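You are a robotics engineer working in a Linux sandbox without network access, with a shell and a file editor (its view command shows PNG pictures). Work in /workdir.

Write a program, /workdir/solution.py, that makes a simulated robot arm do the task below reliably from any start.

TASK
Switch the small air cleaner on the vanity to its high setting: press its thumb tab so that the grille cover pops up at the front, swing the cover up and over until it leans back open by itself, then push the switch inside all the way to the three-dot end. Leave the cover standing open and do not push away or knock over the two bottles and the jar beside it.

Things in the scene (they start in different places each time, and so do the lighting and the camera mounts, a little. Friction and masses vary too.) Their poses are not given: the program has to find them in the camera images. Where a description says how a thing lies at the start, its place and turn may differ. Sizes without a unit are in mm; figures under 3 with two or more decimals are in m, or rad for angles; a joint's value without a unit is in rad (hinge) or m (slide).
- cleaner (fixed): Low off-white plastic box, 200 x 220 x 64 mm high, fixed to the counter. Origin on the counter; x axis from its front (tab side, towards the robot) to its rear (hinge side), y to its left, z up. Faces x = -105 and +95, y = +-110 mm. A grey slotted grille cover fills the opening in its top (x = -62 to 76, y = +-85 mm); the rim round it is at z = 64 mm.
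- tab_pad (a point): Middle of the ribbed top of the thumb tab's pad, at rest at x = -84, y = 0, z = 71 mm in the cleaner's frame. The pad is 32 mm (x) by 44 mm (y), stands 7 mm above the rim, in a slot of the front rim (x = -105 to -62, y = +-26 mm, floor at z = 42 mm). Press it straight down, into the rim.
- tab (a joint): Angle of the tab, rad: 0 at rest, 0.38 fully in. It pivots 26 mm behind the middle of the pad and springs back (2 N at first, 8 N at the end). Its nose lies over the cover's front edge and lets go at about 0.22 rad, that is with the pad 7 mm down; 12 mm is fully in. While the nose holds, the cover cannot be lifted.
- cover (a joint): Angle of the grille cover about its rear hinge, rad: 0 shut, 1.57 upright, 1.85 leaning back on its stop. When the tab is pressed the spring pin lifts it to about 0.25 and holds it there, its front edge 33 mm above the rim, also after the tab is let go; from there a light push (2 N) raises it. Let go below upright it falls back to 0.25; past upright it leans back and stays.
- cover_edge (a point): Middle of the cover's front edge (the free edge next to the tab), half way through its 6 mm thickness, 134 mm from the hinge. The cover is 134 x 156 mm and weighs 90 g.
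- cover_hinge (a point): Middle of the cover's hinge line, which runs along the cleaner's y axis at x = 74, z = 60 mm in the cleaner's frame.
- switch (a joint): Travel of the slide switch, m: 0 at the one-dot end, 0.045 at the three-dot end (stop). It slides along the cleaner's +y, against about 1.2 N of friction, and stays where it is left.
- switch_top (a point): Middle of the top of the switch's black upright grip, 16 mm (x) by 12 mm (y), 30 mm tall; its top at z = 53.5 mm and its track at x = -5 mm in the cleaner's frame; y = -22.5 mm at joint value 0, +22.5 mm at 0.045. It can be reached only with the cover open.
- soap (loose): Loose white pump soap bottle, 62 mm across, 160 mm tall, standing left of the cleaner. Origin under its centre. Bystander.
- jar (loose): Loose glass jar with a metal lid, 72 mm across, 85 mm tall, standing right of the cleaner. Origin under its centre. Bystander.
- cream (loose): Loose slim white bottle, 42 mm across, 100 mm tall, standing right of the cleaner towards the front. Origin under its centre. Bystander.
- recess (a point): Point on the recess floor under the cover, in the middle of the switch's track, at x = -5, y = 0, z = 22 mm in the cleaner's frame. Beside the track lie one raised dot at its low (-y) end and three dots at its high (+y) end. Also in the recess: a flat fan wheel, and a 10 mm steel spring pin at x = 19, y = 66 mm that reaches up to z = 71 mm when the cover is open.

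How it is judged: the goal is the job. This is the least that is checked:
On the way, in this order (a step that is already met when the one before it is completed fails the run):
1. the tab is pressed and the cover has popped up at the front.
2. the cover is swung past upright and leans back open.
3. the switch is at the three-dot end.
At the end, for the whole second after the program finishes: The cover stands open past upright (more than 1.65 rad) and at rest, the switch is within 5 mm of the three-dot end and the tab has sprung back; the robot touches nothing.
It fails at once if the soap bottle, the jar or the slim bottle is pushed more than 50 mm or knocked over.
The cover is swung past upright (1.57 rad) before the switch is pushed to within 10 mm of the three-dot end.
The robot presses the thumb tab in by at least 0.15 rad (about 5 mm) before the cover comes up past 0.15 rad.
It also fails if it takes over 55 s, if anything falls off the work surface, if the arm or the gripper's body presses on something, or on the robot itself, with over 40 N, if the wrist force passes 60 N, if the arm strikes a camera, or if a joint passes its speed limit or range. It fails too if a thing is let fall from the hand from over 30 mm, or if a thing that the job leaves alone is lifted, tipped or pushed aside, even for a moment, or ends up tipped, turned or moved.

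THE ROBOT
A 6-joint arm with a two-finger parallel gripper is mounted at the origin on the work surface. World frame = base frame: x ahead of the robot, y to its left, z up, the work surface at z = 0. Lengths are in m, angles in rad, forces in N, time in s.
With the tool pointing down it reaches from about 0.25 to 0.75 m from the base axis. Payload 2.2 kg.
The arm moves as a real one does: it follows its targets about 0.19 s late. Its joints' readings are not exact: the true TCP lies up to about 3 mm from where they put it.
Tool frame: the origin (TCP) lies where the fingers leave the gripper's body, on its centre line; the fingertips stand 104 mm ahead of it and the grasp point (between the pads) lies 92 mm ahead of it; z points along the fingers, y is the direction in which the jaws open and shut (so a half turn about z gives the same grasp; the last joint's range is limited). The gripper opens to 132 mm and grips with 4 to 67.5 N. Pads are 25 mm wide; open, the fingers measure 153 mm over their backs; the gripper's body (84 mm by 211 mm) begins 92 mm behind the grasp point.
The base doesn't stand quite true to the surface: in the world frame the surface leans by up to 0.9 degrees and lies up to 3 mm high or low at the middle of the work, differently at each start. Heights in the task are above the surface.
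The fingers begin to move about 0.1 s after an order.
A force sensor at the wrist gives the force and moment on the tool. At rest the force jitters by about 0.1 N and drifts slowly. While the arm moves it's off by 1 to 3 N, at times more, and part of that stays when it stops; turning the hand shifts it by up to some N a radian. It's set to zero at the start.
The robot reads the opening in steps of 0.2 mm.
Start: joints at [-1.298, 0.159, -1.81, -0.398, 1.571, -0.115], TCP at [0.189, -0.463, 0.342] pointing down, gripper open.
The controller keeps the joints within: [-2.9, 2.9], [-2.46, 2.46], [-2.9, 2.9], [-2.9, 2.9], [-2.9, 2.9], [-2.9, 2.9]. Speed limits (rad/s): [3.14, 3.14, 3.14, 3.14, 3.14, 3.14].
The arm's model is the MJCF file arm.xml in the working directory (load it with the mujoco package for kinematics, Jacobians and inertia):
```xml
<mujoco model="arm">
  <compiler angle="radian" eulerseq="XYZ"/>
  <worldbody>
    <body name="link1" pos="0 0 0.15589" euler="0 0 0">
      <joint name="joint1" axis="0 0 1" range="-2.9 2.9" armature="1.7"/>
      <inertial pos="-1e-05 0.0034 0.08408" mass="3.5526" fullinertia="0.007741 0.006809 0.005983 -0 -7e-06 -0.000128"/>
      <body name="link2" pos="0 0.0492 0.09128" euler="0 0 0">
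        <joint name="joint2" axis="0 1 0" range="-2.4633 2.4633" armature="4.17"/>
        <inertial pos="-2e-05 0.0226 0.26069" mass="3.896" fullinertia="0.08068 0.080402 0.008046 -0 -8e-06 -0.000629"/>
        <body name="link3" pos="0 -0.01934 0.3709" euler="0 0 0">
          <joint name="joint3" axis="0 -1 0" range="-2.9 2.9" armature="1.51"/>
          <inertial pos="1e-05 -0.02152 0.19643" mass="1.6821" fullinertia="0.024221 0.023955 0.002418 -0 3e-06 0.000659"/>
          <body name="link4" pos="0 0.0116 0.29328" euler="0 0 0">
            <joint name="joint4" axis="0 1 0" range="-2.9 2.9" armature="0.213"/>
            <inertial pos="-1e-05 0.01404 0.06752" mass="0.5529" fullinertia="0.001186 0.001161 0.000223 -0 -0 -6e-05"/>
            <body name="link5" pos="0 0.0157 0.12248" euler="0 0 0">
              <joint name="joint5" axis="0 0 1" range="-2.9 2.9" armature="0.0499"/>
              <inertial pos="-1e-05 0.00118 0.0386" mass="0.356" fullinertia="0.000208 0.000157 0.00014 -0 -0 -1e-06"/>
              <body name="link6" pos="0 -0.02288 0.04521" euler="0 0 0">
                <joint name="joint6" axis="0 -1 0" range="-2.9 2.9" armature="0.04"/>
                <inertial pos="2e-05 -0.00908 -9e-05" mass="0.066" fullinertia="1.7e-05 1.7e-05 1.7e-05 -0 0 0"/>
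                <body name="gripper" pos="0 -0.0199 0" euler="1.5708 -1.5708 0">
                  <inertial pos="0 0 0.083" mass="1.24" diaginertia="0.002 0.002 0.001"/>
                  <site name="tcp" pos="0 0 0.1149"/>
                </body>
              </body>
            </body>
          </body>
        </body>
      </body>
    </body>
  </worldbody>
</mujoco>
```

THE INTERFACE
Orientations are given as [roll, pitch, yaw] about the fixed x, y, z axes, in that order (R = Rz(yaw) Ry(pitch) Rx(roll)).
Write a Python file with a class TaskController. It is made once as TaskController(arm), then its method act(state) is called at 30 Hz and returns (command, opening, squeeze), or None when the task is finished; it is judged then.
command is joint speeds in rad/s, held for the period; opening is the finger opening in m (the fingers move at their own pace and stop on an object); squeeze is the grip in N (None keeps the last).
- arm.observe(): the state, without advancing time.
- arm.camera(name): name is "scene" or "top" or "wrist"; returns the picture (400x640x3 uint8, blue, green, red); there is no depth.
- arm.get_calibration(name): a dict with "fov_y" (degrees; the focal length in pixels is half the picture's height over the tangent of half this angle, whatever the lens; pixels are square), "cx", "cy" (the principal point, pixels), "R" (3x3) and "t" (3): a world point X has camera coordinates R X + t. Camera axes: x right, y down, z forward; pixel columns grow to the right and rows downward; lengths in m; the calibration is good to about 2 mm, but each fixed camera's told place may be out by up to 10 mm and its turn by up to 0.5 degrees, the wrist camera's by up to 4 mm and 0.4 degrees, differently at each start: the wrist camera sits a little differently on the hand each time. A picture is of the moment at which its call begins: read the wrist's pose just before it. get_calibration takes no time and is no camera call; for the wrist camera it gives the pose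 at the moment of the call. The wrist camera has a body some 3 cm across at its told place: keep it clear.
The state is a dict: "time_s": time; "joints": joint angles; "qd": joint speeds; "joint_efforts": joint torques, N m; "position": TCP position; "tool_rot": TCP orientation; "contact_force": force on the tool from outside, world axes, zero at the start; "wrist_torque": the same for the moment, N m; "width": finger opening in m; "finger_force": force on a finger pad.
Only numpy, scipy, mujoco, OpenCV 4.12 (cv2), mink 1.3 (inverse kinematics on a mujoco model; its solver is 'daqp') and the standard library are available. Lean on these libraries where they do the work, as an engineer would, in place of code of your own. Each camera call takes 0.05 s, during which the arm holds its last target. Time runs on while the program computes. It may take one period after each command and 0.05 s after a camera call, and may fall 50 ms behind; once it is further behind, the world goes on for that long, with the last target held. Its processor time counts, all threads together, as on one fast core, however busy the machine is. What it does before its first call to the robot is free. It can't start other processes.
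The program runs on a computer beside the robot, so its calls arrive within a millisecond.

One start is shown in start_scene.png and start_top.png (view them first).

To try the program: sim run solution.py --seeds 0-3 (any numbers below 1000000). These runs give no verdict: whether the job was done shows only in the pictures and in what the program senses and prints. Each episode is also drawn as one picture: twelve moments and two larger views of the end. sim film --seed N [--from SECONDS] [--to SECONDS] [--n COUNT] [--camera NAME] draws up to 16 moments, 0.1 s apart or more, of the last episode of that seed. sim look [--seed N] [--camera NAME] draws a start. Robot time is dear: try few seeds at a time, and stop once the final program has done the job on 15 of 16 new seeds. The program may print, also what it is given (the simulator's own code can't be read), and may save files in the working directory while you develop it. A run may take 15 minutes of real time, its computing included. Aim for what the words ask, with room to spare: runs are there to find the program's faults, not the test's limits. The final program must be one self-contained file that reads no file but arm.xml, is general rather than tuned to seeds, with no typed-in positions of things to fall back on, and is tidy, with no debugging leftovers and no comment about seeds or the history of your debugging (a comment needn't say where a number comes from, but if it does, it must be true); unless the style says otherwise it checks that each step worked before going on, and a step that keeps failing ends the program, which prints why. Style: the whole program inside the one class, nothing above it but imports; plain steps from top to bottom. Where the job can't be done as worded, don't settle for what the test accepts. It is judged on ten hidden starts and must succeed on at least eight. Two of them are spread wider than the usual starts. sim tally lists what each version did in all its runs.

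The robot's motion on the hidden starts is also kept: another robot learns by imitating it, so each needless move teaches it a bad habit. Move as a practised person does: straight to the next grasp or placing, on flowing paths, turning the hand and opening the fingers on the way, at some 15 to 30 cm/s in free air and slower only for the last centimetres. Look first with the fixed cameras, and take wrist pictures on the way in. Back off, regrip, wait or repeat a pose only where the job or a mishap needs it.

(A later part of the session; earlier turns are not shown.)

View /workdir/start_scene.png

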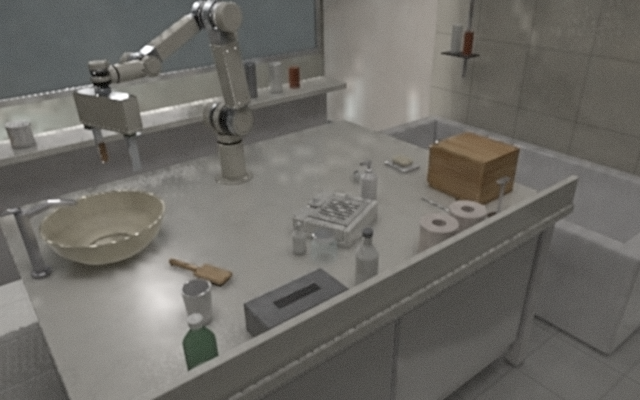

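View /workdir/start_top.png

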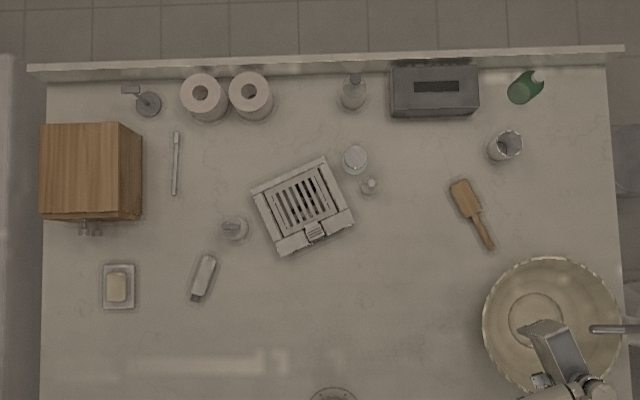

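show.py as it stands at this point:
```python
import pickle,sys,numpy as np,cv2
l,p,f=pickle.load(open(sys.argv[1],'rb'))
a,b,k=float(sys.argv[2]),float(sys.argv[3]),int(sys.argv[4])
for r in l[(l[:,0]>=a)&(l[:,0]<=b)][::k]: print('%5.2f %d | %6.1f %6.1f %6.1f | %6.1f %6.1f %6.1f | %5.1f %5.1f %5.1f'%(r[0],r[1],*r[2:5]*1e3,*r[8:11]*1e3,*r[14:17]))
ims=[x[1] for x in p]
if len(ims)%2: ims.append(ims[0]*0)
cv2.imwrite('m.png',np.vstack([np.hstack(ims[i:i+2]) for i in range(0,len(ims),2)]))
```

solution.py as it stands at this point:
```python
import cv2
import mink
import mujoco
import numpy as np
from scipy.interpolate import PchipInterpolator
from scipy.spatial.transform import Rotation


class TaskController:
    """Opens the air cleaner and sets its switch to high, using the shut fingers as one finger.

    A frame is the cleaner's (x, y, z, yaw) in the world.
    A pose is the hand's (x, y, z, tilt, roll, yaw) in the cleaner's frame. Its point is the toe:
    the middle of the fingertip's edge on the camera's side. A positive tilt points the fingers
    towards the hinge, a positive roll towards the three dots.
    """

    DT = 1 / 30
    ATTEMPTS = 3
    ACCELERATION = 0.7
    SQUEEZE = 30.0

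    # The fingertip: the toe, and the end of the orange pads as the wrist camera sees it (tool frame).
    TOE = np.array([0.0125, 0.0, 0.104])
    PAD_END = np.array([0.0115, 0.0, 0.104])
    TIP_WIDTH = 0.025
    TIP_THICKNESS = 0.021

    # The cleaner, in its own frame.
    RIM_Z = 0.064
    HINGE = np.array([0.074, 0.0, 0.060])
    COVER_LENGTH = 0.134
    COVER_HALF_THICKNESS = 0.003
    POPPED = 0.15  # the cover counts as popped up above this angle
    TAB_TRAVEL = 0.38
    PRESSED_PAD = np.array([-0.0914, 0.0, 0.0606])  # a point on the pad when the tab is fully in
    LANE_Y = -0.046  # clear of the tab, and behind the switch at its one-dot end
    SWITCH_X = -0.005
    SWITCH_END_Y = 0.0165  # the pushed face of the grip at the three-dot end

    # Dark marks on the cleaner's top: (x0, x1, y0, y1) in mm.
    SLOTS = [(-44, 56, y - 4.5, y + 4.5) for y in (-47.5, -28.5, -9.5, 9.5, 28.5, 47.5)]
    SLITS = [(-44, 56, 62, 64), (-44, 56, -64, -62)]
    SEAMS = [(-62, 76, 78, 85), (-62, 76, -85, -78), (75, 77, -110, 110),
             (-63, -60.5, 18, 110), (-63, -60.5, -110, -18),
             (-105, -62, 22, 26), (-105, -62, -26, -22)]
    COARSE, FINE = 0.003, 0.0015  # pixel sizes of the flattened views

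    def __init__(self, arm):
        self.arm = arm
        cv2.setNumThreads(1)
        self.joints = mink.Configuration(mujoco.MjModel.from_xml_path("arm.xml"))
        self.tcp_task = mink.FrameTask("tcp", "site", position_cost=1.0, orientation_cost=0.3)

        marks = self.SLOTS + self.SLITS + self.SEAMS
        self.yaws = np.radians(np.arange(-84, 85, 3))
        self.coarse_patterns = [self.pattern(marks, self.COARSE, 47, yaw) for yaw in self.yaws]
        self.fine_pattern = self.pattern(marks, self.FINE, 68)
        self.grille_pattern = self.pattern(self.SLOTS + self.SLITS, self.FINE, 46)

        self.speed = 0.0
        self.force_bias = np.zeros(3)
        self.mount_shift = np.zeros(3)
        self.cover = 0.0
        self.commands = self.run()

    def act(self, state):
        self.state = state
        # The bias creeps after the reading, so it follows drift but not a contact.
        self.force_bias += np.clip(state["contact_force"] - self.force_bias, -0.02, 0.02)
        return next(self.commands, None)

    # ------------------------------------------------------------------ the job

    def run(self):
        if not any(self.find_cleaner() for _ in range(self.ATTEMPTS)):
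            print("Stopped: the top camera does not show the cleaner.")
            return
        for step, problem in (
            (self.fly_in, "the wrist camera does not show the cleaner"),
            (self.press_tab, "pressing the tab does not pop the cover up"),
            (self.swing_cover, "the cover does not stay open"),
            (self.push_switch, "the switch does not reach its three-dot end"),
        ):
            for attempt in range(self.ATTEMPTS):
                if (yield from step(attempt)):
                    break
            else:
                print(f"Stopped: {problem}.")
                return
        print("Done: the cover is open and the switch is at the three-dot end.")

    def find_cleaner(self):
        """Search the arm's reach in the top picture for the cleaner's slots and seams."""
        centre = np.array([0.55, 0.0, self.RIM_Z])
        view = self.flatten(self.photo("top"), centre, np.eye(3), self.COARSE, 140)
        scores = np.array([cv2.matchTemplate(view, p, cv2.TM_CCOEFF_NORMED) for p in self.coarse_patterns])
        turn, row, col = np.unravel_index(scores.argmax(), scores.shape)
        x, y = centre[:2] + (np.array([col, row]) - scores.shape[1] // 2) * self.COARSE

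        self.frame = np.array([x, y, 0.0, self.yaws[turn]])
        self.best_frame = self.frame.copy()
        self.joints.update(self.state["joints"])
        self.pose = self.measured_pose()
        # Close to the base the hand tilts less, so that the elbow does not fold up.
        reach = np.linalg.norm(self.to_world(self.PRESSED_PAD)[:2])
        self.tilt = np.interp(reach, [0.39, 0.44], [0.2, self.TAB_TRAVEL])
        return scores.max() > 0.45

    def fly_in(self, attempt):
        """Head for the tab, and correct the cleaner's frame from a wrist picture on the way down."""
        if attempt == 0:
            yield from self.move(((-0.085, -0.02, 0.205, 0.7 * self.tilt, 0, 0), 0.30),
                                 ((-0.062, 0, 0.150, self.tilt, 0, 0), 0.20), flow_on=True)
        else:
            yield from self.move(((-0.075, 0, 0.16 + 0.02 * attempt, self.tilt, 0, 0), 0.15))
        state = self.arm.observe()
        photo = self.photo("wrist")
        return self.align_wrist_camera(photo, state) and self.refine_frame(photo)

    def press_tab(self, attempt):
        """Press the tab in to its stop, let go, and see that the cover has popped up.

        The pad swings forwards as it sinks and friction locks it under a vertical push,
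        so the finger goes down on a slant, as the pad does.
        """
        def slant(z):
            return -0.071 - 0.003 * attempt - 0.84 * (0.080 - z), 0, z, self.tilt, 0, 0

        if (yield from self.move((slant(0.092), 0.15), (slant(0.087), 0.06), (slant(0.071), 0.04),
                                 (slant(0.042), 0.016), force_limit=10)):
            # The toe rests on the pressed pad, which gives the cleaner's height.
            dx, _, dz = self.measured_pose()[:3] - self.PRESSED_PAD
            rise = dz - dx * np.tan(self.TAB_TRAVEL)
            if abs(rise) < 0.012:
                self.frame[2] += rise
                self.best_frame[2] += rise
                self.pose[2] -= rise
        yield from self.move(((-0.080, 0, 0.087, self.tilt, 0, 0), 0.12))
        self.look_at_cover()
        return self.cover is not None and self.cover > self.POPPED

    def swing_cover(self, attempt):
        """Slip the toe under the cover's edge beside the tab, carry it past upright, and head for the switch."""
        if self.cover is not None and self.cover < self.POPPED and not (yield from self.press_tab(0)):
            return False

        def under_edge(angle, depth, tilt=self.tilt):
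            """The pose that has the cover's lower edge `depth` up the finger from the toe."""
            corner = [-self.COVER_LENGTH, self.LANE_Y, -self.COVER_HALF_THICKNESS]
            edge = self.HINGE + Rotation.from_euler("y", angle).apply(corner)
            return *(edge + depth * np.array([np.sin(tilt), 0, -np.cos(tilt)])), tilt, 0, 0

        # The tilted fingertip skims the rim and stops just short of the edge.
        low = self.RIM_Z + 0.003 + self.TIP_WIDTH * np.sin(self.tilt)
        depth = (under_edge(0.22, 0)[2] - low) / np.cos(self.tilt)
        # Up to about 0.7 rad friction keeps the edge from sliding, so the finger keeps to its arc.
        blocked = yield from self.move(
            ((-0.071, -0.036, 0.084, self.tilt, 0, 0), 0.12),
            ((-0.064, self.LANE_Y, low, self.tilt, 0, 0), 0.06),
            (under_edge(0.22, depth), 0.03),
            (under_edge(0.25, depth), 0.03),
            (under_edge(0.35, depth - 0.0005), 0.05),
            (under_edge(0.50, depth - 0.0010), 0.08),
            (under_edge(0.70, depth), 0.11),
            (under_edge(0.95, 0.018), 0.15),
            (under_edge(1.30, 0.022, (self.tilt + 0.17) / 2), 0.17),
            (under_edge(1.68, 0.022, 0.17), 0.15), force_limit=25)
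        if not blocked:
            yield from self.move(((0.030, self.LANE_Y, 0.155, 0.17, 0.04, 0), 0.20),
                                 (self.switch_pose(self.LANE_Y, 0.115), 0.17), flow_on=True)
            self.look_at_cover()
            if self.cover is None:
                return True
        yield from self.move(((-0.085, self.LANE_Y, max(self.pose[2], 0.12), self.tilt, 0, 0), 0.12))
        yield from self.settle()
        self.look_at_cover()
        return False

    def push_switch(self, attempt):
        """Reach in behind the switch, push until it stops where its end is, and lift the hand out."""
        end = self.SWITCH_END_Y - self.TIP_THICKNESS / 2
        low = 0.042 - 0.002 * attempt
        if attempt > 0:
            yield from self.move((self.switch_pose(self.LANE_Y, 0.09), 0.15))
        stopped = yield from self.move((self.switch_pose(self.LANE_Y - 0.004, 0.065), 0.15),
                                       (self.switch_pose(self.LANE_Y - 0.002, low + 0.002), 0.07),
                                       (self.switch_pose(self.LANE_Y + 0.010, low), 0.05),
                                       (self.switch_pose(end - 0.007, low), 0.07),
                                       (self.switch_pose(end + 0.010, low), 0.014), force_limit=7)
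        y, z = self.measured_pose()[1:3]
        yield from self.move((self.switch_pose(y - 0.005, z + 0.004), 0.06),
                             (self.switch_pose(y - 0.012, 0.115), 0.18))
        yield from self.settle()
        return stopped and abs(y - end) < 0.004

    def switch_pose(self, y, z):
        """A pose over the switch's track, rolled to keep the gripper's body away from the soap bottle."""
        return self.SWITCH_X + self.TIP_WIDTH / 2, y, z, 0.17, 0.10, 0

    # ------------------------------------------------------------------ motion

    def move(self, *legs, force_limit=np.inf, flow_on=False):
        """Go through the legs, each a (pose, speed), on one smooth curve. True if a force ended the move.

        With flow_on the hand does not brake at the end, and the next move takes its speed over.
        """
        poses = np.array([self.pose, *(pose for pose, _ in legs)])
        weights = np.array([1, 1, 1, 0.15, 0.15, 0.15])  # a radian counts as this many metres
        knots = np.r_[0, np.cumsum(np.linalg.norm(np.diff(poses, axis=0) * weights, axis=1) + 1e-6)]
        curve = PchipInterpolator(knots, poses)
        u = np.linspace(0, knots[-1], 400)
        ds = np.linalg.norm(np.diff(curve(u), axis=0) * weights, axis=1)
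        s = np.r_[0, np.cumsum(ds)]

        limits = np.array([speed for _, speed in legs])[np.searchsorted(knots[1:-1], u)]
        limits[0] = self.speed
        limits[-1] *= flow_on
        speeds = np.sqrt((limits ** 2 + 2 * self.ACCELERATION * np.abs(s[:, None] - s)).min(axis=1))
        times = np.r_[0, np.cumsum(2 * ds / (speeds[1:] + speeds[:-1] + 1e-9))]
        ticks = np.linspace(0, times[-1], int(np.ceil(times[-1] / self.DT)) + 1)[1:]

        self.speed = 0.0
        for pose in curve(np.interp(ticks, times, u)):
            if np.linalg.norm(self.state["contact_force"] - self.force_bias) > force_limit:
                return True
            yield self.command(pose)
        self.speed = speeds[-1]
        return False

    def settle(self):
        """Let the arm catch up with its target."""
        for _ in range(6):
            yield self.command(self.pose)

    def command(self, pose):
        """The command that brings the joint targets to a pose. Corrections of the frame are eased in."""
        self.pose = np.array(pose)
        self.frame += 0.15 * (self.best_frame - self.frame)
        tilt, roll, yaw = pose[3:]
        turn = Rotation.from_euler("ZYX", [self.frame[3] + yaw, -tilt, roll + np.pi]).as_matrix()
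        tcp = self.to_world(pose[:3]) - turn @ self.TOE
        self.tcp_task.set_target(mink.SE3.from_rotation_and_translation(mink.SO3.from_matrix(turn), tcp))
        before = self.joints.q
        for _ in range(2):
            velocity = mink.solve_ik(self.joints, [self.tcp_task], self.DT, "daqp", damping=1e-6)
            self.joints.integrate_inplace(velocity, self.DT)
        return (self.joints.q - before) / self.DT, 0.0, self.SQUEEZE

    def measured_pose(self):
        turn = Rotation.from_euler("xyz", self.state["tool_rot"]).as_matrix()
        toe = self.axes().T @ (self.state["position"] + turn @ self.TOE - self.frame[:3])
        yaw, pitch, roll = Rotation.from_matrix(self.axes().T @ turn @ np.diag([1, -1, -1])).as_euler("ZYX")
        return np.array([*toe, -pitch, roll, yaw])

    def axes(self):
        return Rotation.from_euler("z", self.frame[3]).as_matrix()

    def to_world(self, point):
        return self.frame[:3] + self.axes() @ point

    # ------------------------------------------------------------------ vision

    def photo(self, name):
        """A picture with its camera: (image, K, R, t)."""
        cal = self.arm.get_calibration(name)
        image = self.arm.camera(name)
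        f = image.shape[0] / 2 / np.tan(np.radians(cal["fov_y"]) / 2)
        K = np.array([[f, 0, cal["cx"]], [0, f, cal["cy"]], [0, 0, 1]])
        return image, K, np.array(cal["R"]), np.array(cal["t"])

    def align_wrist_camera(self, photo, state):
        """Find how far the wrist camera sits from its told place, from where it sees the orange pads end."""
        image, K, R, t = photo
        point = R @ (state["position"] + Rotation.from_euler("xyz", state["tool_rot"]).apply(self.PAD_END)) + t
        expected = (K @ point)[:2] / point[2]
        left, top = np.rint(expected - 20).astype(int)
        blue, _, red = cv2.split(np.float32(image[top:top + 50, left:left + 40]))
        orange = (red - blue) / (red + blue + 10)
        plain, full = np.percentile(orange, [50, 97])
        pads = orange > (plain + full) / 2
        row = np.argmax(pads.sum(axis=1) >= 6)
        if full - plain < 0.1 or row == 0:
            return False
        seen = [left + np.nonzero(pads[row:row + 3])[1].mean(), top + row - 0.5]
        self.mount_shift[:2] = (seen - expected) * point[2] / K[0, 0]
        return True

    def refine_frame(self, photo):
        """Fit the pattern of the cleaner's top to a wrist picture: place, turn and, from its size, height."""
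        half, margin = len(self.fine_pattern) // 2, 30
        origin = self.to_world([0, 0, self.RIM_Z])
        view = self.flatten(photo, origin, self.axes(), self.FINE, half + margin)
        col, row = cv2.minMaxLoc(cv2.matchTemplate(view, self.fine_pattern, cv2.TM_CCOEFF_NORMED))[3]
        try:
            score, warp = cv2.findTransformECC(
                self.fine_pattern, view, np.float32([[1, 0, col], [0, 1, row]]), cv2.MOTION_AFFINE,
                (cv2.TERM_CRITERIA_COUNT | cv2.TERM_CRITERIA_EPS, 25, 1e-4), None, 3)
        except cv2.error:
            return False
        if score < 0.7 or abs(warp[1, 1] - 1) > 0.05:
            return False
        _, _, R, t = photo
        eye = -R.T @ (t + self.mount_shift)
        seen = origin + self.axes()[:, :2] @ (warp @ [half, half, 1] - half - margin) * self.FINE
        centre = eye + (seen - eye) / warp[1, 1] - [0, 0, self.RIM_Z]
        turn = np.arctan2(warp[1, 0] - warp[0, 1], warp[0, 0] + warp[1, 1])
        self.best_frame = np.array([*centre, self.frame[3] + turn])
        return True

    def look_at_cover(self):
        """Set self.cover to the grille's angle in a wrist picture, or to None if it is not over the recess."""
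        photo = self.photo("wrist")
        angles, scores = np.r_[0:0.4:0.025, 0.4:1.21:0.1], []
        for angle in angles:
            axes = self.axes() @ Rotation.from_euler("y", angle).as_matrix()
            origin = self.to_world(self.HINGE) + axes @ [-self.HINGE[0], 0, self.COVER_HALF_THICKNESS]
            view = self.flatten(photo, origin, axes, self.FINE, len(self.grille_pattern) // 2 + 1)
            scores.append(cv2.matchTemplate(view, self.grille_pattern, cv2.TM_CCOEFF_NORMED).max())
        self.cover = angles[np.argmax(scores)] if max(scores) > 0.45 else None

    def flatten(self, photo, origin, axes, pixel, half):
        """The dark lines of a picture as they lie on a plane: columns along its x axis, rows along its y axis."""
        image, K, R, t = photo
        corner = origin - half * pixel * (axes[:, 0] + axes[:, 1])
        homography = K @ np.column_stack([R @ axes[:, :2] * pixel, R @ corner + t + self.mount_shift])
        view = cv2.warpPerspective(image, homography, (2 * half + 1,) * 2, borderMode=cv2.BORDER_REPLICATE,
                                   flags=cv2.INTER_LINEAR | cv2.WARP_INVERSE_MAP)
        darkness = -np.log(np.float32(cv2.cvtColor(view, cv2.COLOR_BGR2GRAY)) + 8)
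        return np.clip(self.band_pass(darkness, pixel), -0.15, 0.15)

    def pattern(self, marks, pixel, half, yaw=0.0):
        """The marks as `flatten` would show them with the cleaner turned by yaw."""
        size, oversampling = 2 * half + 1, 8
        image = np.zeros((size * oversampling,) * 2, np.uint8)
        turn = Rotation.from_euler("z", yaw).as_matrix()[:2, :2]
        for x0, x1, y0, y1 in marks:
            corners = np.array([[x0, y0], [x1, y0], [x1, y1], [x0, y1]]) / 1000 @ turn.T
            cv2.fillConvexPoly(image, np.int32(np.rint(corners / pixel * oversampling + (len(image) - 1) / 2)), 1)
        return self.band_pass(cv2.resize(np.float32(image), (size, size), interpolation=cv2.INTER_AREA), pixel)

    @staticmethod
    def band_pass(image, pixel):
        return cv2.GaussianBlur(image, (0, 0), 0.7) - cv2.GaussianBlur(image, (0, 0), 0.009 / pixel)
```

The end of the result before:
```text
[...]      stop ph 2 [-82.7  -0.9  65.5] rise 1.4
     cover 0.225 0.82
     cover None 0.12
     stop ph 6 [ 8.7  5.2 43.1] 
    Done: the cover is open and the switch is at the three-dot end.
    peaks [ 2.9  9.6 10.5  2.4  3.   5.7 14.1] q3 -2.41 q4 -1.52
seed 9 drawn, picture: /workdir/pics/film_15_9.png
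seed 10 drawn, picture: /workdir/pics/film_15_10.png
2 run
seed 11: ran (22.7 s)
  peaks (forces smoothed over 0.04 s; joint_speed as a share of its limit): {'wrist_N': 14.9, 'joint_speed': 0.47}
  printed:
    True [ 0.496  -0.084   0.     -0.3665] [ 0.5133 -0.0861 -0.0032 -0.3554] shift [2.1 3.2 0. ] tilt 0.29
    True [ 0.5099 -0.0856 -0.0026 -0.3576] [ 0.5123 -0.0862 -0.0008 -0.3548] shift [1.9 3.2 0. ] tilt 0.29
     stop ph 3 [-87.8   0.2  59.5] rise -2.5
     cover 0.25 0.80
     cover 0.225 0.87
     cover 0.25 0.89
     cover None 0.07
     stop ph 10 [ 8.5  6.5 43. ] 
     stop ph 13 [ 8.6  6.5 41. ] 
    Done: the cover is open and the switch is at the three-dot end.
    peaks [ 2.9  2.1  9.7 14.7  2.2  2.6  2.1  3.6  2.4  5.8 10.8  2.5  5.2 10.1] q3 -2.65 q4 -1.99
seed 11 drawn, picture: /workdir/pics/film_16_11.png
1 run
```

```bash
cd /workdir; python - <<'E'
s=open('solution.py').read()
s=s.replace("""        self.look_at_cover()
        return False
""","""        self.look_at_cover()
        if self.cover is None:
            yield from self.move((self.switch_pose(self.LANE_Y, 0.115), 0.17), flow_on=True)
        return self.cover is None
""").replace("if self.cover is not None and self.cover < self.POPPED and not","if self.cover <= self.POPPED and not")
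open('solution.py','w').write(s)
E
cat > t2.py <<'E'
import pickle,glob,cv2,numpy as np
o=[]
for f in sorted(glob.glob('d/r_*')):
    L,p,fr=pickle.load(open(f,'rb'));im=p[0][1]
    b,_,r=cv2.split(np.float32(im[212:262,330:370]));og=(r-b)/(r+b+10);a,c=np.percentile(og,[50,97]);m=og>(a+c)/2;row=np.argmax(m.sum(1)>=6)
    print(f,round(a,2),round(c,2),row+212)
    z=cv2.resize(im[212:262,320:380],None,fx=5,fy=5,interpolation=cv2.INTER_CUBIC);z[row*5]=(0,0,255);o.append(np.vstack([z,cv2.resize(im,(300,188))]))
o+= [o[0]*0]*(8-len(o))
cv2.imwrite('m.png',np.vstack([np.hstack(o[:4]),np.hstack(o[4:8])]))
E
python t2.py
```

View /workdir/m.png

```text
d/r_509_-76.pkl 0.03 0.18 234
d/r_512_-86.pkl 0.02 0.22 239
d/r_525_-152.pkl 0.03 0.22 237
d/r_566_-96.pkl 0.03 0.22 238
d/r_583_-4.pkl 0.03 0.21 234
d/r_619_120.pkl 0.02 0.23 237
d/r_622_-11.pkl 0.02 0.2 239
```

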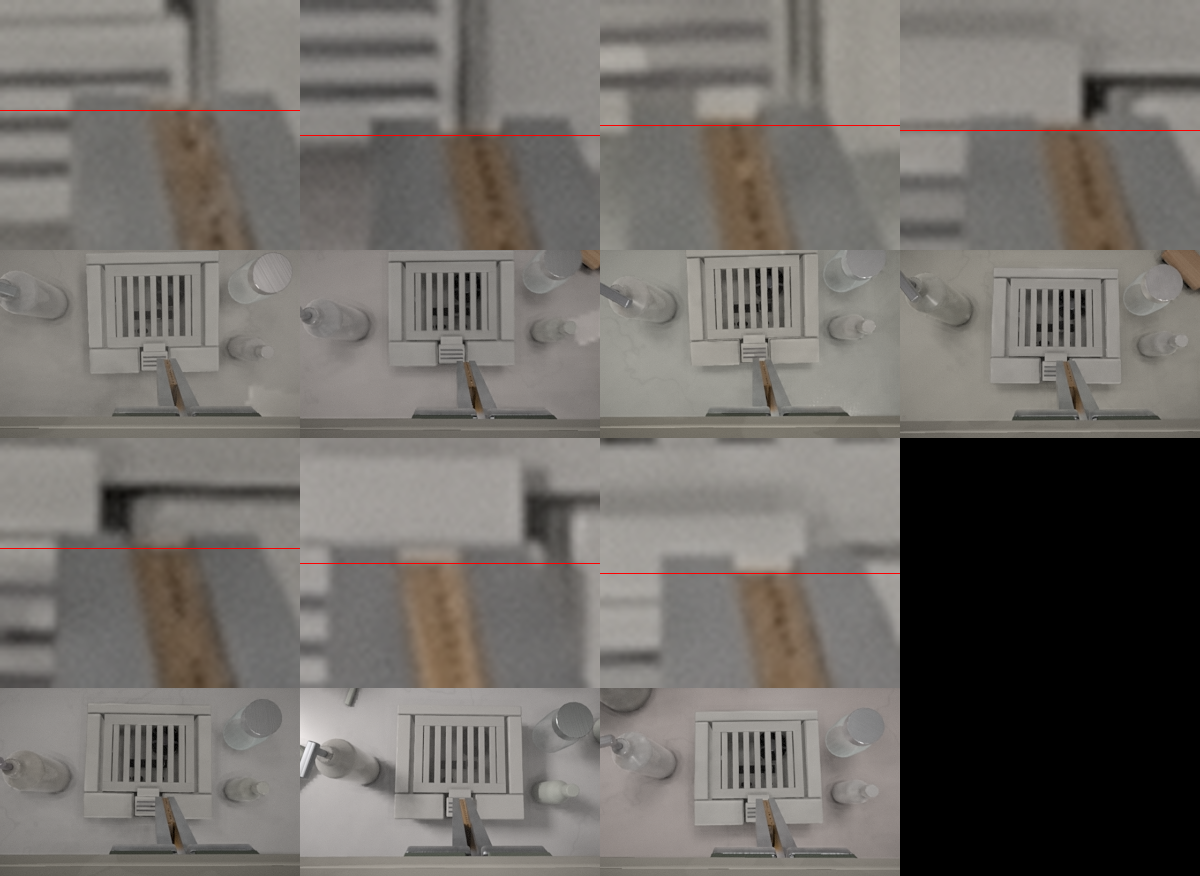

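```bash
cd /workdir; sed -i 's/PAD_END = np.array(\[0.0115/PAD_END = np.array([0.0112/; s/full - plain < 0.1 or/full - plain < 0.06 or/; s/"the wrist camera does not show the cleaner"/"the wrist camera does not show the cleaner and the fingertips"/' solution.py; sim run solution.py --seeds 100-107
```

```text
seed 100: ran (13.22 s, 0.05 s of it while the program computed)
  peaks (forces smoothed over 0.04 s; joint_speed as a share of its limit): {'wrist_N': 13.18, 'joint_speed': 0.42}
  printed:
    Done: the cover is open and the switch is at the three-dot end.
seed 101: ran (13.93 s)
  peaks (forces smoothed over 0.04 s; joint_speed as a share of its limit): {'wrist_N': 14.68, 'joint_speed': 0.51}
  printed:
    Done: the cover is open and the switch is at the three-dot end.
seed 102: ran (13.38 s)
  peaks (forces smoothed over 0.04 s; joint_speed as a share of its limit): {'wrist_N': 11.03, 'joint_speed': 0.36}
  printed:
    Stopped: pressing the tab does not pop the cover up.
seed 103: ran (13.69 s, 0.06 s of it while the program computed)
  peaks (forces smoothed over 0.04 s; joint_speed as a share of its limit): {'wrist_N': 14.01, 'joint_speed': 0.48}
  printed:
    Done: the cover is open and the switch is at the three-dot end.
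seed 104: ran (14.03 s)
  peaks (forces smoothed over 0.04 s; joint_speed as a share of its limit): {'wrist_N': 13.12, 'joint_speed': 0.4}
  printed:
    Done: the cover is open and the switch is at the three-dot end.
seed 105: ran (14.13 s)
  peaks (forces smoothed over 0.04 s; joint_speed as a share of its limit): {'wrist_N': 13.51, 'joint_speed': 0.44}
  printed:
    Done: the cover is open and the switch is at the three-dot end.
seed 106: ran (13.87 s)
  peaks (forces smoothed over 0.04 s; joint_speed as a share of its limit): {'wrist_N': 15.01, 'joint_speed': 0.46}
  printed:
    Done: the cover is open and the switch is at the three-dot end.
seed 107: ran (13.37 s)
  peaks (forces smoothed over 0.04 s; joint_speed as a share of its limit): {'wrist_N': 16.02, 'joint_speed': 0.43}
  printed:
    Done: the cover is open and the switch is at the three-dot end.
seed 100 drawn, picture: /workdir/pics/film_24_100.png
seed 101 drawn, picture: /workdir/pics/film_24_101.png
seed 102 drawn, picture: /workdir/pics/film_24_102.png
seed 103 drawn, picture: /workdir/pics/film_24_103.png
seed 104 drawn, picture: /workdir/pics/film_24_104.png
seed 105 drawn, picture: /workdir/pics/film_24_105.png
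seed 106 drawn, picture: /workdir/pics/film_24_106.png
seed 107 drawn, picture: /workdir/pics/film_24_107.png
8 run
```

View /workdir/pics/film_24_102.png

```bash
cd /workdir; sim film --seed 102 --from 2.4 --to 8 --n 12 --camera wrist
```

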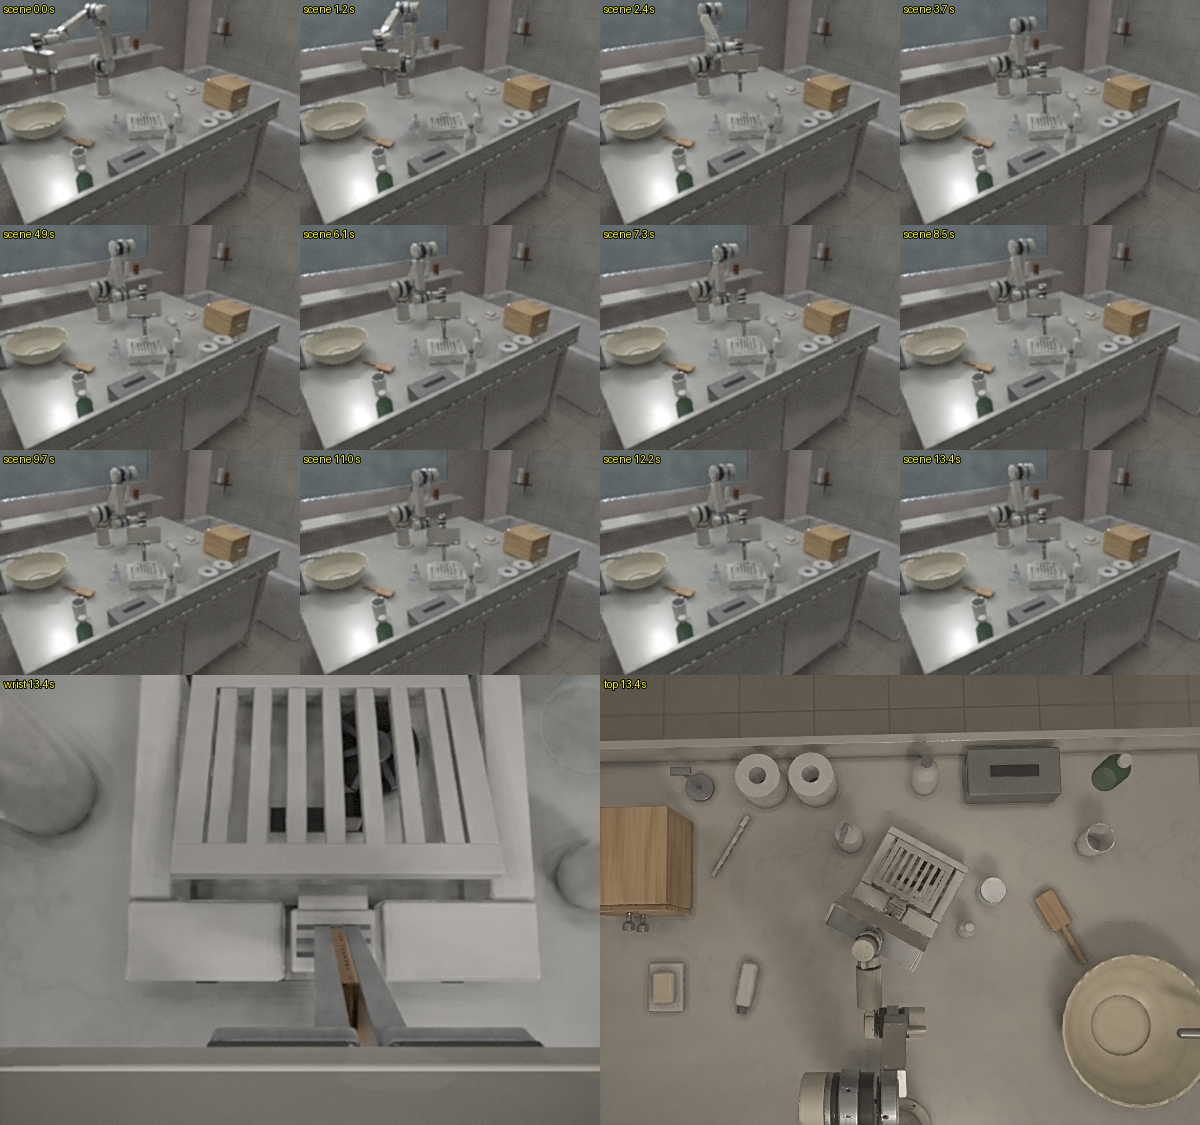

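```text
picture: /workdir/pics/part_0_102.png
```

```bash
cd /workdir; cat solution.py hooks.py > dev.py; sim run dev.py --seeds 102; python show.py $(ls -t d/r_* | head -1) 3.5 6.5 4
```

View /workdir/m.png

```text
seed 102: ran (13.43 s)
  peaks (forces smoothed over 0.04 s; joint_speed as a share of its limit): {'wrist_N': 11.03, 'joint_speed': 0.36}
  printed:
    True [ 0.619  -0.033   0.     -0.5236] [ 0.6112 -0.0427 -0.0024 -0.5212] shift [ 0.1 -2.1  0. ] tilt 0.38
     stop ph 2 [-72.8   1.6  79.1] rise 11.1
     cover 0.0 0.62
     cover 0.125 0.74
     cover 0.125 0.74
    Stopped: pressing the tab does not pop the cover up.
    peaks [ 3.1  8.1 13.5  5.4  9.   3.3 15.9] q3 -2.35 q4 -1.82
seed 102 drawn, picture: /workdir/pics/film_25_102.png
1 run
 3.50 2 |  -73.4    0.0   77.1 |  -68.1    4.2   87.8 |  -0.5   0.5  -0.1
 3.63 2 |  -76.8    0.0   73.0 |  -71.2    2.2   81.8 |   0.2  -0.0  -0.4
 3.77 3 |  -78.6    0.0   61.5 |  -73.4    1.5   67.2 |  -7.3   6.8   9.1
 3.90 3 |  -79.2    0.0   73.5 |  -75.3   -0.4   64.3 |   1.2   2.0   3.2
 4.03 3 |  -79.9    0.0   85.5 |  -77.1   -2.2   66.2 |   1.9  -0.7  -0.0
 4.22 4 |  -78.6    0.0   87.6 |  -78.2   -1.8   81.8 |  -0.5   0.3   1.1
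 4.35 4 |  -67.5    0.0   91.4 |  -79.3   -1.6   85.7 |   0.1  -0.0   0.2
 4.48 4 |  -67.2    0.0   88.1 |  -75.5    0.6   87.7 |   0.8   0.8  -0.6
 4.62 4 |  -70.8    0.0   83.8 |  -69.2    2.7   91.7 |   0.1  -0.0   0.1
 4.75 4 |  -74.3    0.0   79.7 |  -68.4    2.6   90.2 |   0.3  -0.2  -0.2
 4.88 4 |  -77.7    0.0   75.6 |  -70.3    1.6   85.4 |  -0.4   0.6   0.6
 5.02 4 |  -81.1    0.0   71.5 |  -73.9   -0.4   79.5 |  -0.2  -0.6   0.1
 5.15 4 |  -82.7    0.0   69.6 |  -76.9   -1.9   74.9 |  -0.2  -0.1   0.4
 5.28 4 |  -84.1    0.0   68.0 |  -80.0   -1.3   71.7 |  -0.2  -0.1  -0.4
 5.42 4 |  -85.5    0.0   66.3 |  -82.1   -0.4   69.9 |  -0.1   0.4   0.5
 5.55 4 |  -86.8    0.0   64.7 |  -83.9    0.1   68.2 |  -0.3   0.0   0.1
 5.68 4 |  -88.2    0.0   63.1 |  -84.9    0.3   67.1 |   0.7  -0.6   1.6
 5.82 4 |  -89.6    0.0   61.4 |  -86.5    0.4   65.3 |   0.5  -0.2   1.2
 5.95 4 |  -91.0    0.0   59.8 |  -88.0    0.4   63.5 |   0.9  -0.2   1.4
 6.08 4 |  -92.3    0.0   58.2 |  -89.4    0.4   61.8 |   0.5  -0.1   1.4
 6.22 4 |  -93.7    0.0   56.5 |  -90.8    0.4   60.1 |   0.3  -0.0   1.9
 6.35 4 |  -95.1    0.0   54.9 |  -92.2    0.4   58.4 |   0.2  -0.4   1.4
 6.48 4 |  -96.4    0.0   53.3 |  -93.6    0.4   56.8 |   0.8  -0.3   1.7
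```

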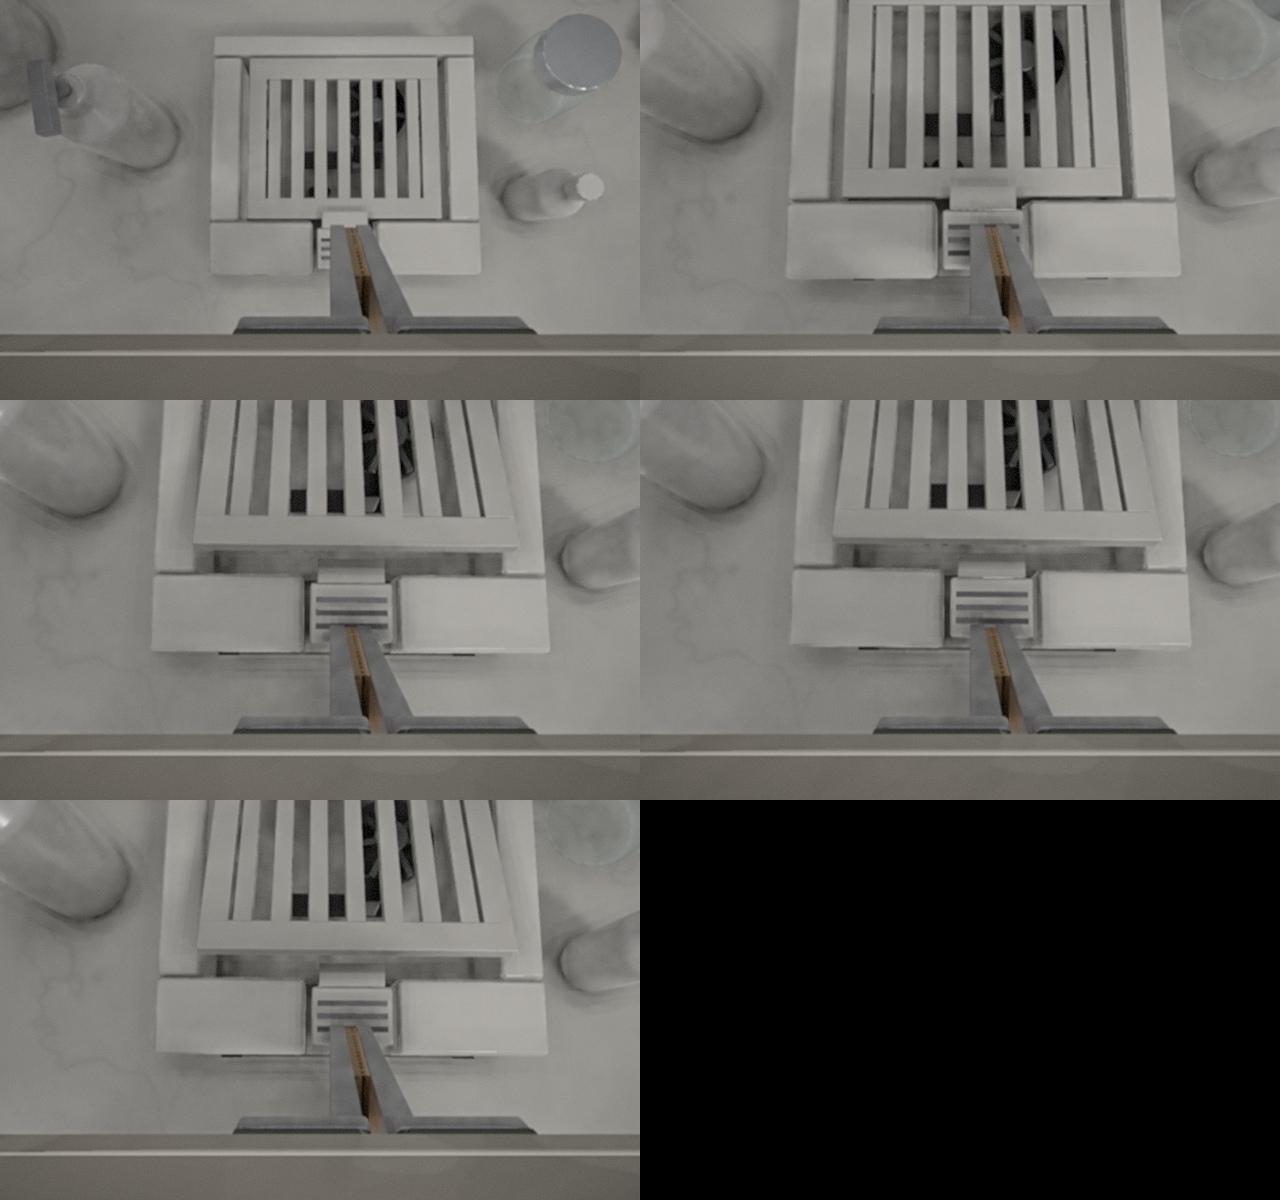

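```bash
cd /workdir; python - <<'E'
s=open('solution.py').read()
a=s.index("        def slant(z):"); b=s.index("    def swing_cover")
s=s[:a]+'''        def slant(z):
            return -0.071 - 0.003 * attempt - 0.88 * (0.080 - z), 0, z, self.tilt, 0, 0

        lead_in = [(slant(0.102), 0.15)] if attempt == 0 else []
        jammed = yield from self.move(*lead_in, (slant(0.091), 0.07), (slant(0.070), 0.04),
                                      force_limit=25, flow_on=True)
        bottomed = not jammed and (yield from self.move((slant(0.042), 0.017), force_limit=10))
        dx, _, dz = self.measured_pose()[:3] - self.PRESSED_PAD
        yield from self.move(((-0.080, 0, 0.087, self.tilt, 0, 0), 0.12))
        self.look_at_cover()
        popped = self.cover is not None and self.cover > self.POPPED
        if popped and bottomed:
            # The toe lay on the fully pressed pad, which tells the height better than the camera does.
            rise = dz - dx * np.tan(self.TAB_TRAVEL)
            self.felt_offset[2] += rise
            self.pose[2] -= rise
        return popped

'''+s[b:]
s=s.replace("        self.mount_shift = np.zeros(3)\n","        self.mount_shift = np.zeros(3)\n        self.felt_offset = np.zeros(3)  # where touch puts the cleaner, from where the camera does\n")
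s=s.replace("self.to_world(pose[:3]) - turn @ self.TOE","self.to_world(self.pose[:3] + self.felt_offset) - turn @ self.TOE")
s=s.replace("turn @ self.TOE - self.frame[:3])\n","turn @ self.TOE - self.frame[:3]) - self.felt_offset\n")
s=s.replace("(-0.085, -0.02, 0.205,","(-0.078, -0.02, 0.205,").replace("(-0.062, 0, 0.150,","(-0.054, 0, 0.150,")
open('solution.py','w').write(s)
E
cat solution.py hooks.py > dev.py; sim run dev.py --seeds 102; python show.py $(ls -t d/r_* | head -1) 2.6 7.5 3;  sim run dev.py --seeds 3; sim run dev.py --seeds 12-13
```

```text
seed 102: ran (13.62 s)
  peaks (forces smoothed over 0.04 s; joint_speed as a share of its limit): {'wrist_N': 12.81, 'joint_speed': 0.36}
  printed:
    True [ 0.619  -0.033   0.     -0.5236] [ 0.6113 -0.0427 -0.0024 -0.5223] shift [ 0.1 -2.1  0. ] tilt 0.38
     stop ph 3 [-85.4   0.5  63.9] rise 0.9
     cover 0.25 0.81
     cover None 0.09
     stop ph 7 [ 8.3  6.4 42.9] 
    Done: the cover is open and the switch is at the three-dot end.
    peaks [ 3.1  2.9  9.  12.6  2.8  2.3  4.4 12.9] q3 -2.31 q4 -1.77
seed 102 drawn, picture: /workdir/pics/film_26_102.png
1 run
 2.62 2 |  -53.4    0.0  145.1 |  -63.7   -6.7  188.6 |   0.3  -0.2   1.3
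 2.77 2 |  -52.2    0.0  130.5 |  -55.5    4.3  165.4 |   0.8  -0.4  -1.6
 2.87 2 |  -51.7    0.0  115.8 |  -52.5    7.2  153.4 |  -0.6  -0.1   0.5
 2.97 2 |  -51.6    0.0  103.9 |  -51.9    8.7  139.8 |  -0.3   0.5   0.9
 3.07 2 |  -54.0    0.0   97.5 |  -52.1    8.8  125.7 |  -1.1  -0.1   1.1
 3.17 2 |  -59.2    0.0   93.1 |  -52.7    7.9  114.3 |   0.9   0.3   0.7
 3.27 2 |  -62.6    0.0   89.6 |  -55.2    6.8  106.5 |  -0.4   1.0  -0.5
 3.37 2 |  -65.1    0.0   86.7 |  -58.3    5.1  100.6 |  -0.0   0.4   0.4
 3.47 2 |  -67.7    0.0   83.7 |  -61.4    3.2   94.8 |  -0.8   0.6  -0.1
 3.57 2 |  -70.3    0.0   80.8 |  -63.9    1.6   90.0 |   0.3   0.2  -0.4
 3.67 2 |  -72.9    0.0   77.8 |  -66.1    0.1   86.0 |  -0.2   0.1   0.6
 3.77 2 |  -75.5    0.0   74.9 |  -68.3   -1.1   82.5 |   0.2   0.1   0.9
 3.87 2 |  -78.1    0.0   72.0 |  -70.5   -1.1   79.9 |   1.3  -0.6   2.0
 3.97 3 |  -80.2    0.0   69.6 |  -73.2   -0.8   76.9 |   2.1  -0.3   1.9
 4.07 3 |  -81.3    0.0   68.3 |  -76.1   -0.3   73.9 |   1.7  -1.2   2.9
 4.17 3 |  -82.4    0.0   67.1 |  -78.4    0.0   71.5 |   1.5  -0.7   2.7
 4.27 3 |  -83.5    0.0   65.8 |  -80.0    0.3   69.8 |   1.0   0.1   2.9
 4.37 3 |  -84.6    0.0   64.5 |  -81.3    0.5   68.4 |   1.8   0.2   2.9
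 4.47 3 |  -85.7    0.0   63.3 |  -82.6    0.5   67.1 |   1.5  -0.1   3.2
 4.57 3 |  -86.8    0.0   62.0 |  -83.7    0.6   65.8 |   0.5   0.3   3.4
 4.67 3 |  -87.9    0.0   60.8 |  -84.9    0.5   64.4 |   0.9   0.0   3.1
 4.77 3 |  -89.0    0.0   59.5 |  -85.3    0.5   64.0 |   1.7  -0.5   6.6
 4.87 4 |  -89.7    0.0   59.0 |  -85.4    0.5   63.9 |   2.0  -1.0  10.1
 4.97 4 |  -87.9    0.0   64.2 |  -85.4    0.6   64.0 |   3.2  -1.3  12.1
 5.07 4 |  -84.3    0.0   74.7 |  -85.5    0.5   64.0 |   4.6  -1.1  11.0
 5.17 4 |  -81.1    0.0   83.9 |  -88.0   -0.4   63.4 |   0.6   1.1   2.5
 5.27 4 |  -80.0    0.0   87.0 |  -88.7   -0.7   68.3 |  -0.1  -0.2   0.9
 5.42 5 |  -79.7   -3.5   86.0 |  -85.7    1.7   77.9 |  -1.1   1.5   0.4
 5.52 5 |  -78.2  -13.5   85.8 |  -83.4    0.9   82.2 |  -1.4   1.0  -1.0
 5.62 5 |  -75.2  -25.1   85.2 |  -79.8   -3.3   84.9 |  -0.9  -0.1  -0.4
 5.72 5 |  -71.5  -34.8   84.2 |  -76.8  -12.3   85.7 |  -1.1   1.3  -0.1
 5.82 5 |  -69.3  -40.0   82.0 |  -74.1  -23.4   85.5 |  -0.8   0.2  -1.4
 5.92 5 |  -67.0  -44.1   78.3 |  -70.6  -32.1   86.6 |   0.0  -0.1  -0.2
 6.02 5 |  -63.4  -46.0   76.3 |  -67.4  -38.1   86.1 |  -1.0   0.1  -0.0
 6.12 5 |  -60.4  -46.0   76.3 |  -65.5  -42.7   81.8 |  -0.0  -0.6  -1.0
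 6.22 5 |  -57.4  -46.0   76.3 |  -65.2  -45.8   77.1 |  -1.6  -0.3  -1.0
 6.32 5 |  -54.4  -46.0   76.3 |  -61.9  -46.3   76.6 |  -1.1  -0.5  -1.3
 6.42 5 |  -52.9  -46.0   78.2 |  -57.1  -45.6   78.2 |  -0.0   0.1  -0.5
 6.52 5 |  -52.2  -46.0   81.6 |  -54.5  -45.7   78.1 |   0.4  -0.1  -0.2
 6.62 5 |  -51.1  -46.0   86.4 |  -53.8  -46.1   76.9 |  -0.2   0.3  -0.9
 6.72 5 |  -49.8  -46.0   91.3 |  -53.2  -46.3   78.8 |  -0.1   0.0   0.1
 6.82 5 |  -47.9  -46.0   97.2 |  -51.5  -46.1   84.4 |  -1.0  -0.1  -0.5
 6.92 5 |  -45.0  -46.0  104.6 |  -49.7  -46.0   90.5 |  -1.3  -0.6  -0.4
 7.02 5 |  -41.7  -46.0  111.9 |  -47.3  -45.9   97.3 |  -1.0   0.3  -0.5
 7.12 5 |  -36.7  -46.0  120.8 |  -44.4  -45.7  104.8 |   0.1  -0.5  -0.8
 7.22 5 |  -30.3  -46.0  129.8 |  -40.9  -45.7  112.3 |   0.1  -0.3  -0.8
 7.32 5 |  -21.7  -46.0  137.9 |  -36.0  -45.7  120.7 |  -0.9  -0.7  -0.9
 7.42 5 |   -9.1  -46.0  145.8 |  -29.6  -45.6  129.3 |  -2.1   0.1   0.7
seed 3: ran (14.62 s)
  peaks (forces smoothed over 0.04 s; joint_speed as a share of its limit): {'wrist_N': 14.4, 'joint_speed': 0.45}
  printed:
    True [ 0.583  -0.012   0.     -0.0524] [ 0.5831 -0.0048  0.0023 -0.0646] shift [0.7 0.4 0. ] tilt 0.38
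     stop ph 3 [-94.2  -0.3  53.6] rise -5.9
     cover 0.25 0.81
     cover None 0.09
     stop ph 7 [ 8.1  5.7 42.8] 
    Done: the cover is open and the switch is at the three-dot end.
    peaks [ 3.7  3.6  9.7 13.4  4.7  2.8  6.4  8.9] q3 -2.51 q4 -2.08
seed 3 drawn, picture: /workdir/pics/film_27_3.png
1 run
seed 12: ran (14.55 s)
  peaks (forces smoothed over 0.04 s; joint_speed as a share of its limit): {'wrist_N': 15.47, 'joint_speed': 0.38}
  printed:
    True [ 0.559   0.087   0.     -0.4189] [ 0.5609  0.0783  0.005  -0.4057] shift [ 0.4 -0.1  0. ] tilt 0.38
     stop ph 3 [-93.8   0.6  54.1] rise -5.5
     cover 0.275 0.63
     cover None 0.09
     stop ph 7 [ 8.4  4.6 42.9] 
    Done: the cover is open and the switch is at the three-dot end.
    peaks [ 4.1  1.5  9.4 13.5  3.3  2.9  5.7 15.8] q3 -2.45 q4 -1.85
seed 13: ran (14.18 s)
  peaks (forces smoothed over 0.04 s; joint_speed as a share of its limit): {'wrist_N': 14.08, 'joint_speed': 0.43}
  printed:
    True [ 0.595  -0.024   0.     -0.1571] [ 0.5855 -0.031   0.0036 -0.1631] shift [2.8 0.4 0. ] tilt 0.38
     stop ph 3 [-90.   -0.3  58.5] rise -2.7
     cover 0.25 0.80
     cover None 0.07
     stop ph 7 [ 7.8  6.5 42.4] 
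    Done: the cover is open and the switch is at the three-dot end.
    peaks [ 3.3  2.1  9.9 13.5  2.5  2.3  6.7  9.8] q3 -2.48 q4 -2.02
seed 12 drawn, picture: /workdir/pics/film_29_12.png
seed 13 drawn, picture: /workdir/pics/film_29_13.png
2 run
```

```bash
cd /workdir; python show.py d/r_560_78.pkl 5.5 8 3
```

View /workdir/m.png

```text
 5.50 3 |  -95.0    0.0   52.8 |  -91.9    0.5   56.3 |   0.9   0.2   2.6
 5.60 3 |  -96.1    0.0   51.5 |  -93.0    0.4   55.0 |   0.9  -0.1   2.6
 5.70 3 |  -97.2    0.0   50.2 |  -93.8    0.5   54.2 |   1.9   0.1   5.2
 5.80 3 |  -98.3    0.0   49.0 |  -93.8    0.6   54.1 |   2.0  -1.3   9.1
 5.90 4 |  -96.8    0.0   52.0 |  -93.8    0.6   54.1 |   2.5  -2.2  12.3
 6.00 4 |  -92.5    0.0   60.9 |  -93.8    0.6   54.1 |   3.3  -2.1  12.2
 6.10 4 |  -87.4    0.0   71.5 |  -95.5    0.0   53.5 |   1.3   1.1   4.7
 6.20 4 |  -82.6    0.0   81.6 |  -96.9   -0.6   56.4 |  -1.4  -0.4   1.6
 6.30 4 |  -80.2    0.0   86.7 |  -93.4   -0.1   64.9 |  -1.6  -0.8   0.4
 6.45 5 |  -79.9   -1.6   92.5 |  -88.2    1.0   82.0 |  -0.6   0.1  -1.8
 6.55 5 |  -79.0   -9.6   91.9 |  -85.1    0.7   86.8 |  -1.9   0.4  -1.3
 6.65 5 |  -76.4  -21.1   89.5 |  -81.6   -2.0   90.0 |  -1.0  -0.3  -0.1
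 6.75 5 |  -72.8  -31.7   85.8 |  -77.8   -8.9   91.3 |  -0.6   1.0   0.5
 6.85 5 |  -70.1  -38.1   82.8 |  -74.4  -18.9   92.3 |  -0.9   0.8   0.0
 6.95 5 |  -68.0  -42.5   79.4 |  -71.3  -28.5   89.8 |  -0.5   1.1  -1.0
 7.05 5 |  -64.6  -45.9   76.3 |  -69.0  -35.8   85.6 |  -0.1   0.4  -2.0
 7.15 5 |  -61.5  -46.0   76.3 |  -66.8  -41.1   81.3 |  -1.5  -1.0  -0.9
 7.25 5 |  -58.5  -46.0   76.3 |  -64.8  -44.5   78.0 |  -0.8  -0.8  -0.4
 7.35 5 |  -55.5  -46.0   76.3 |  -63.6  -46.6   75.8 |  -0.6  -0.3  -0.8
 7.45 5 |  -53.1  -46.0   77.1 |  -59.5  -46.2   76.8 |   0.0  -0.2  -0.0
 7.55 5 |  -52.6  -46.0   80.1 |  -55.3  -45.6   78.2 |   0.5   0.3  -0.3
 7.65 5 |  -51.5  -46.0   84.7 |  -54.0  -46.0   76.9 |  -0.5  -0.0  -0.5
 7.75 5 |  -50.2  -46.0   89.6 |  -53.5  -46.4   77.7 |  -0.6  -0.0  -0.9
 7.85 5 |  -48.7  -46.0   94.6 |  -51.8  -46.1   83.0 |  -0.3  -0.0  -1.1
 7.95 5 |  -46.1  -46.0  102.1 |  -50.3  -46.0   88.6 |  -1.2  -0.5  -0.7
```

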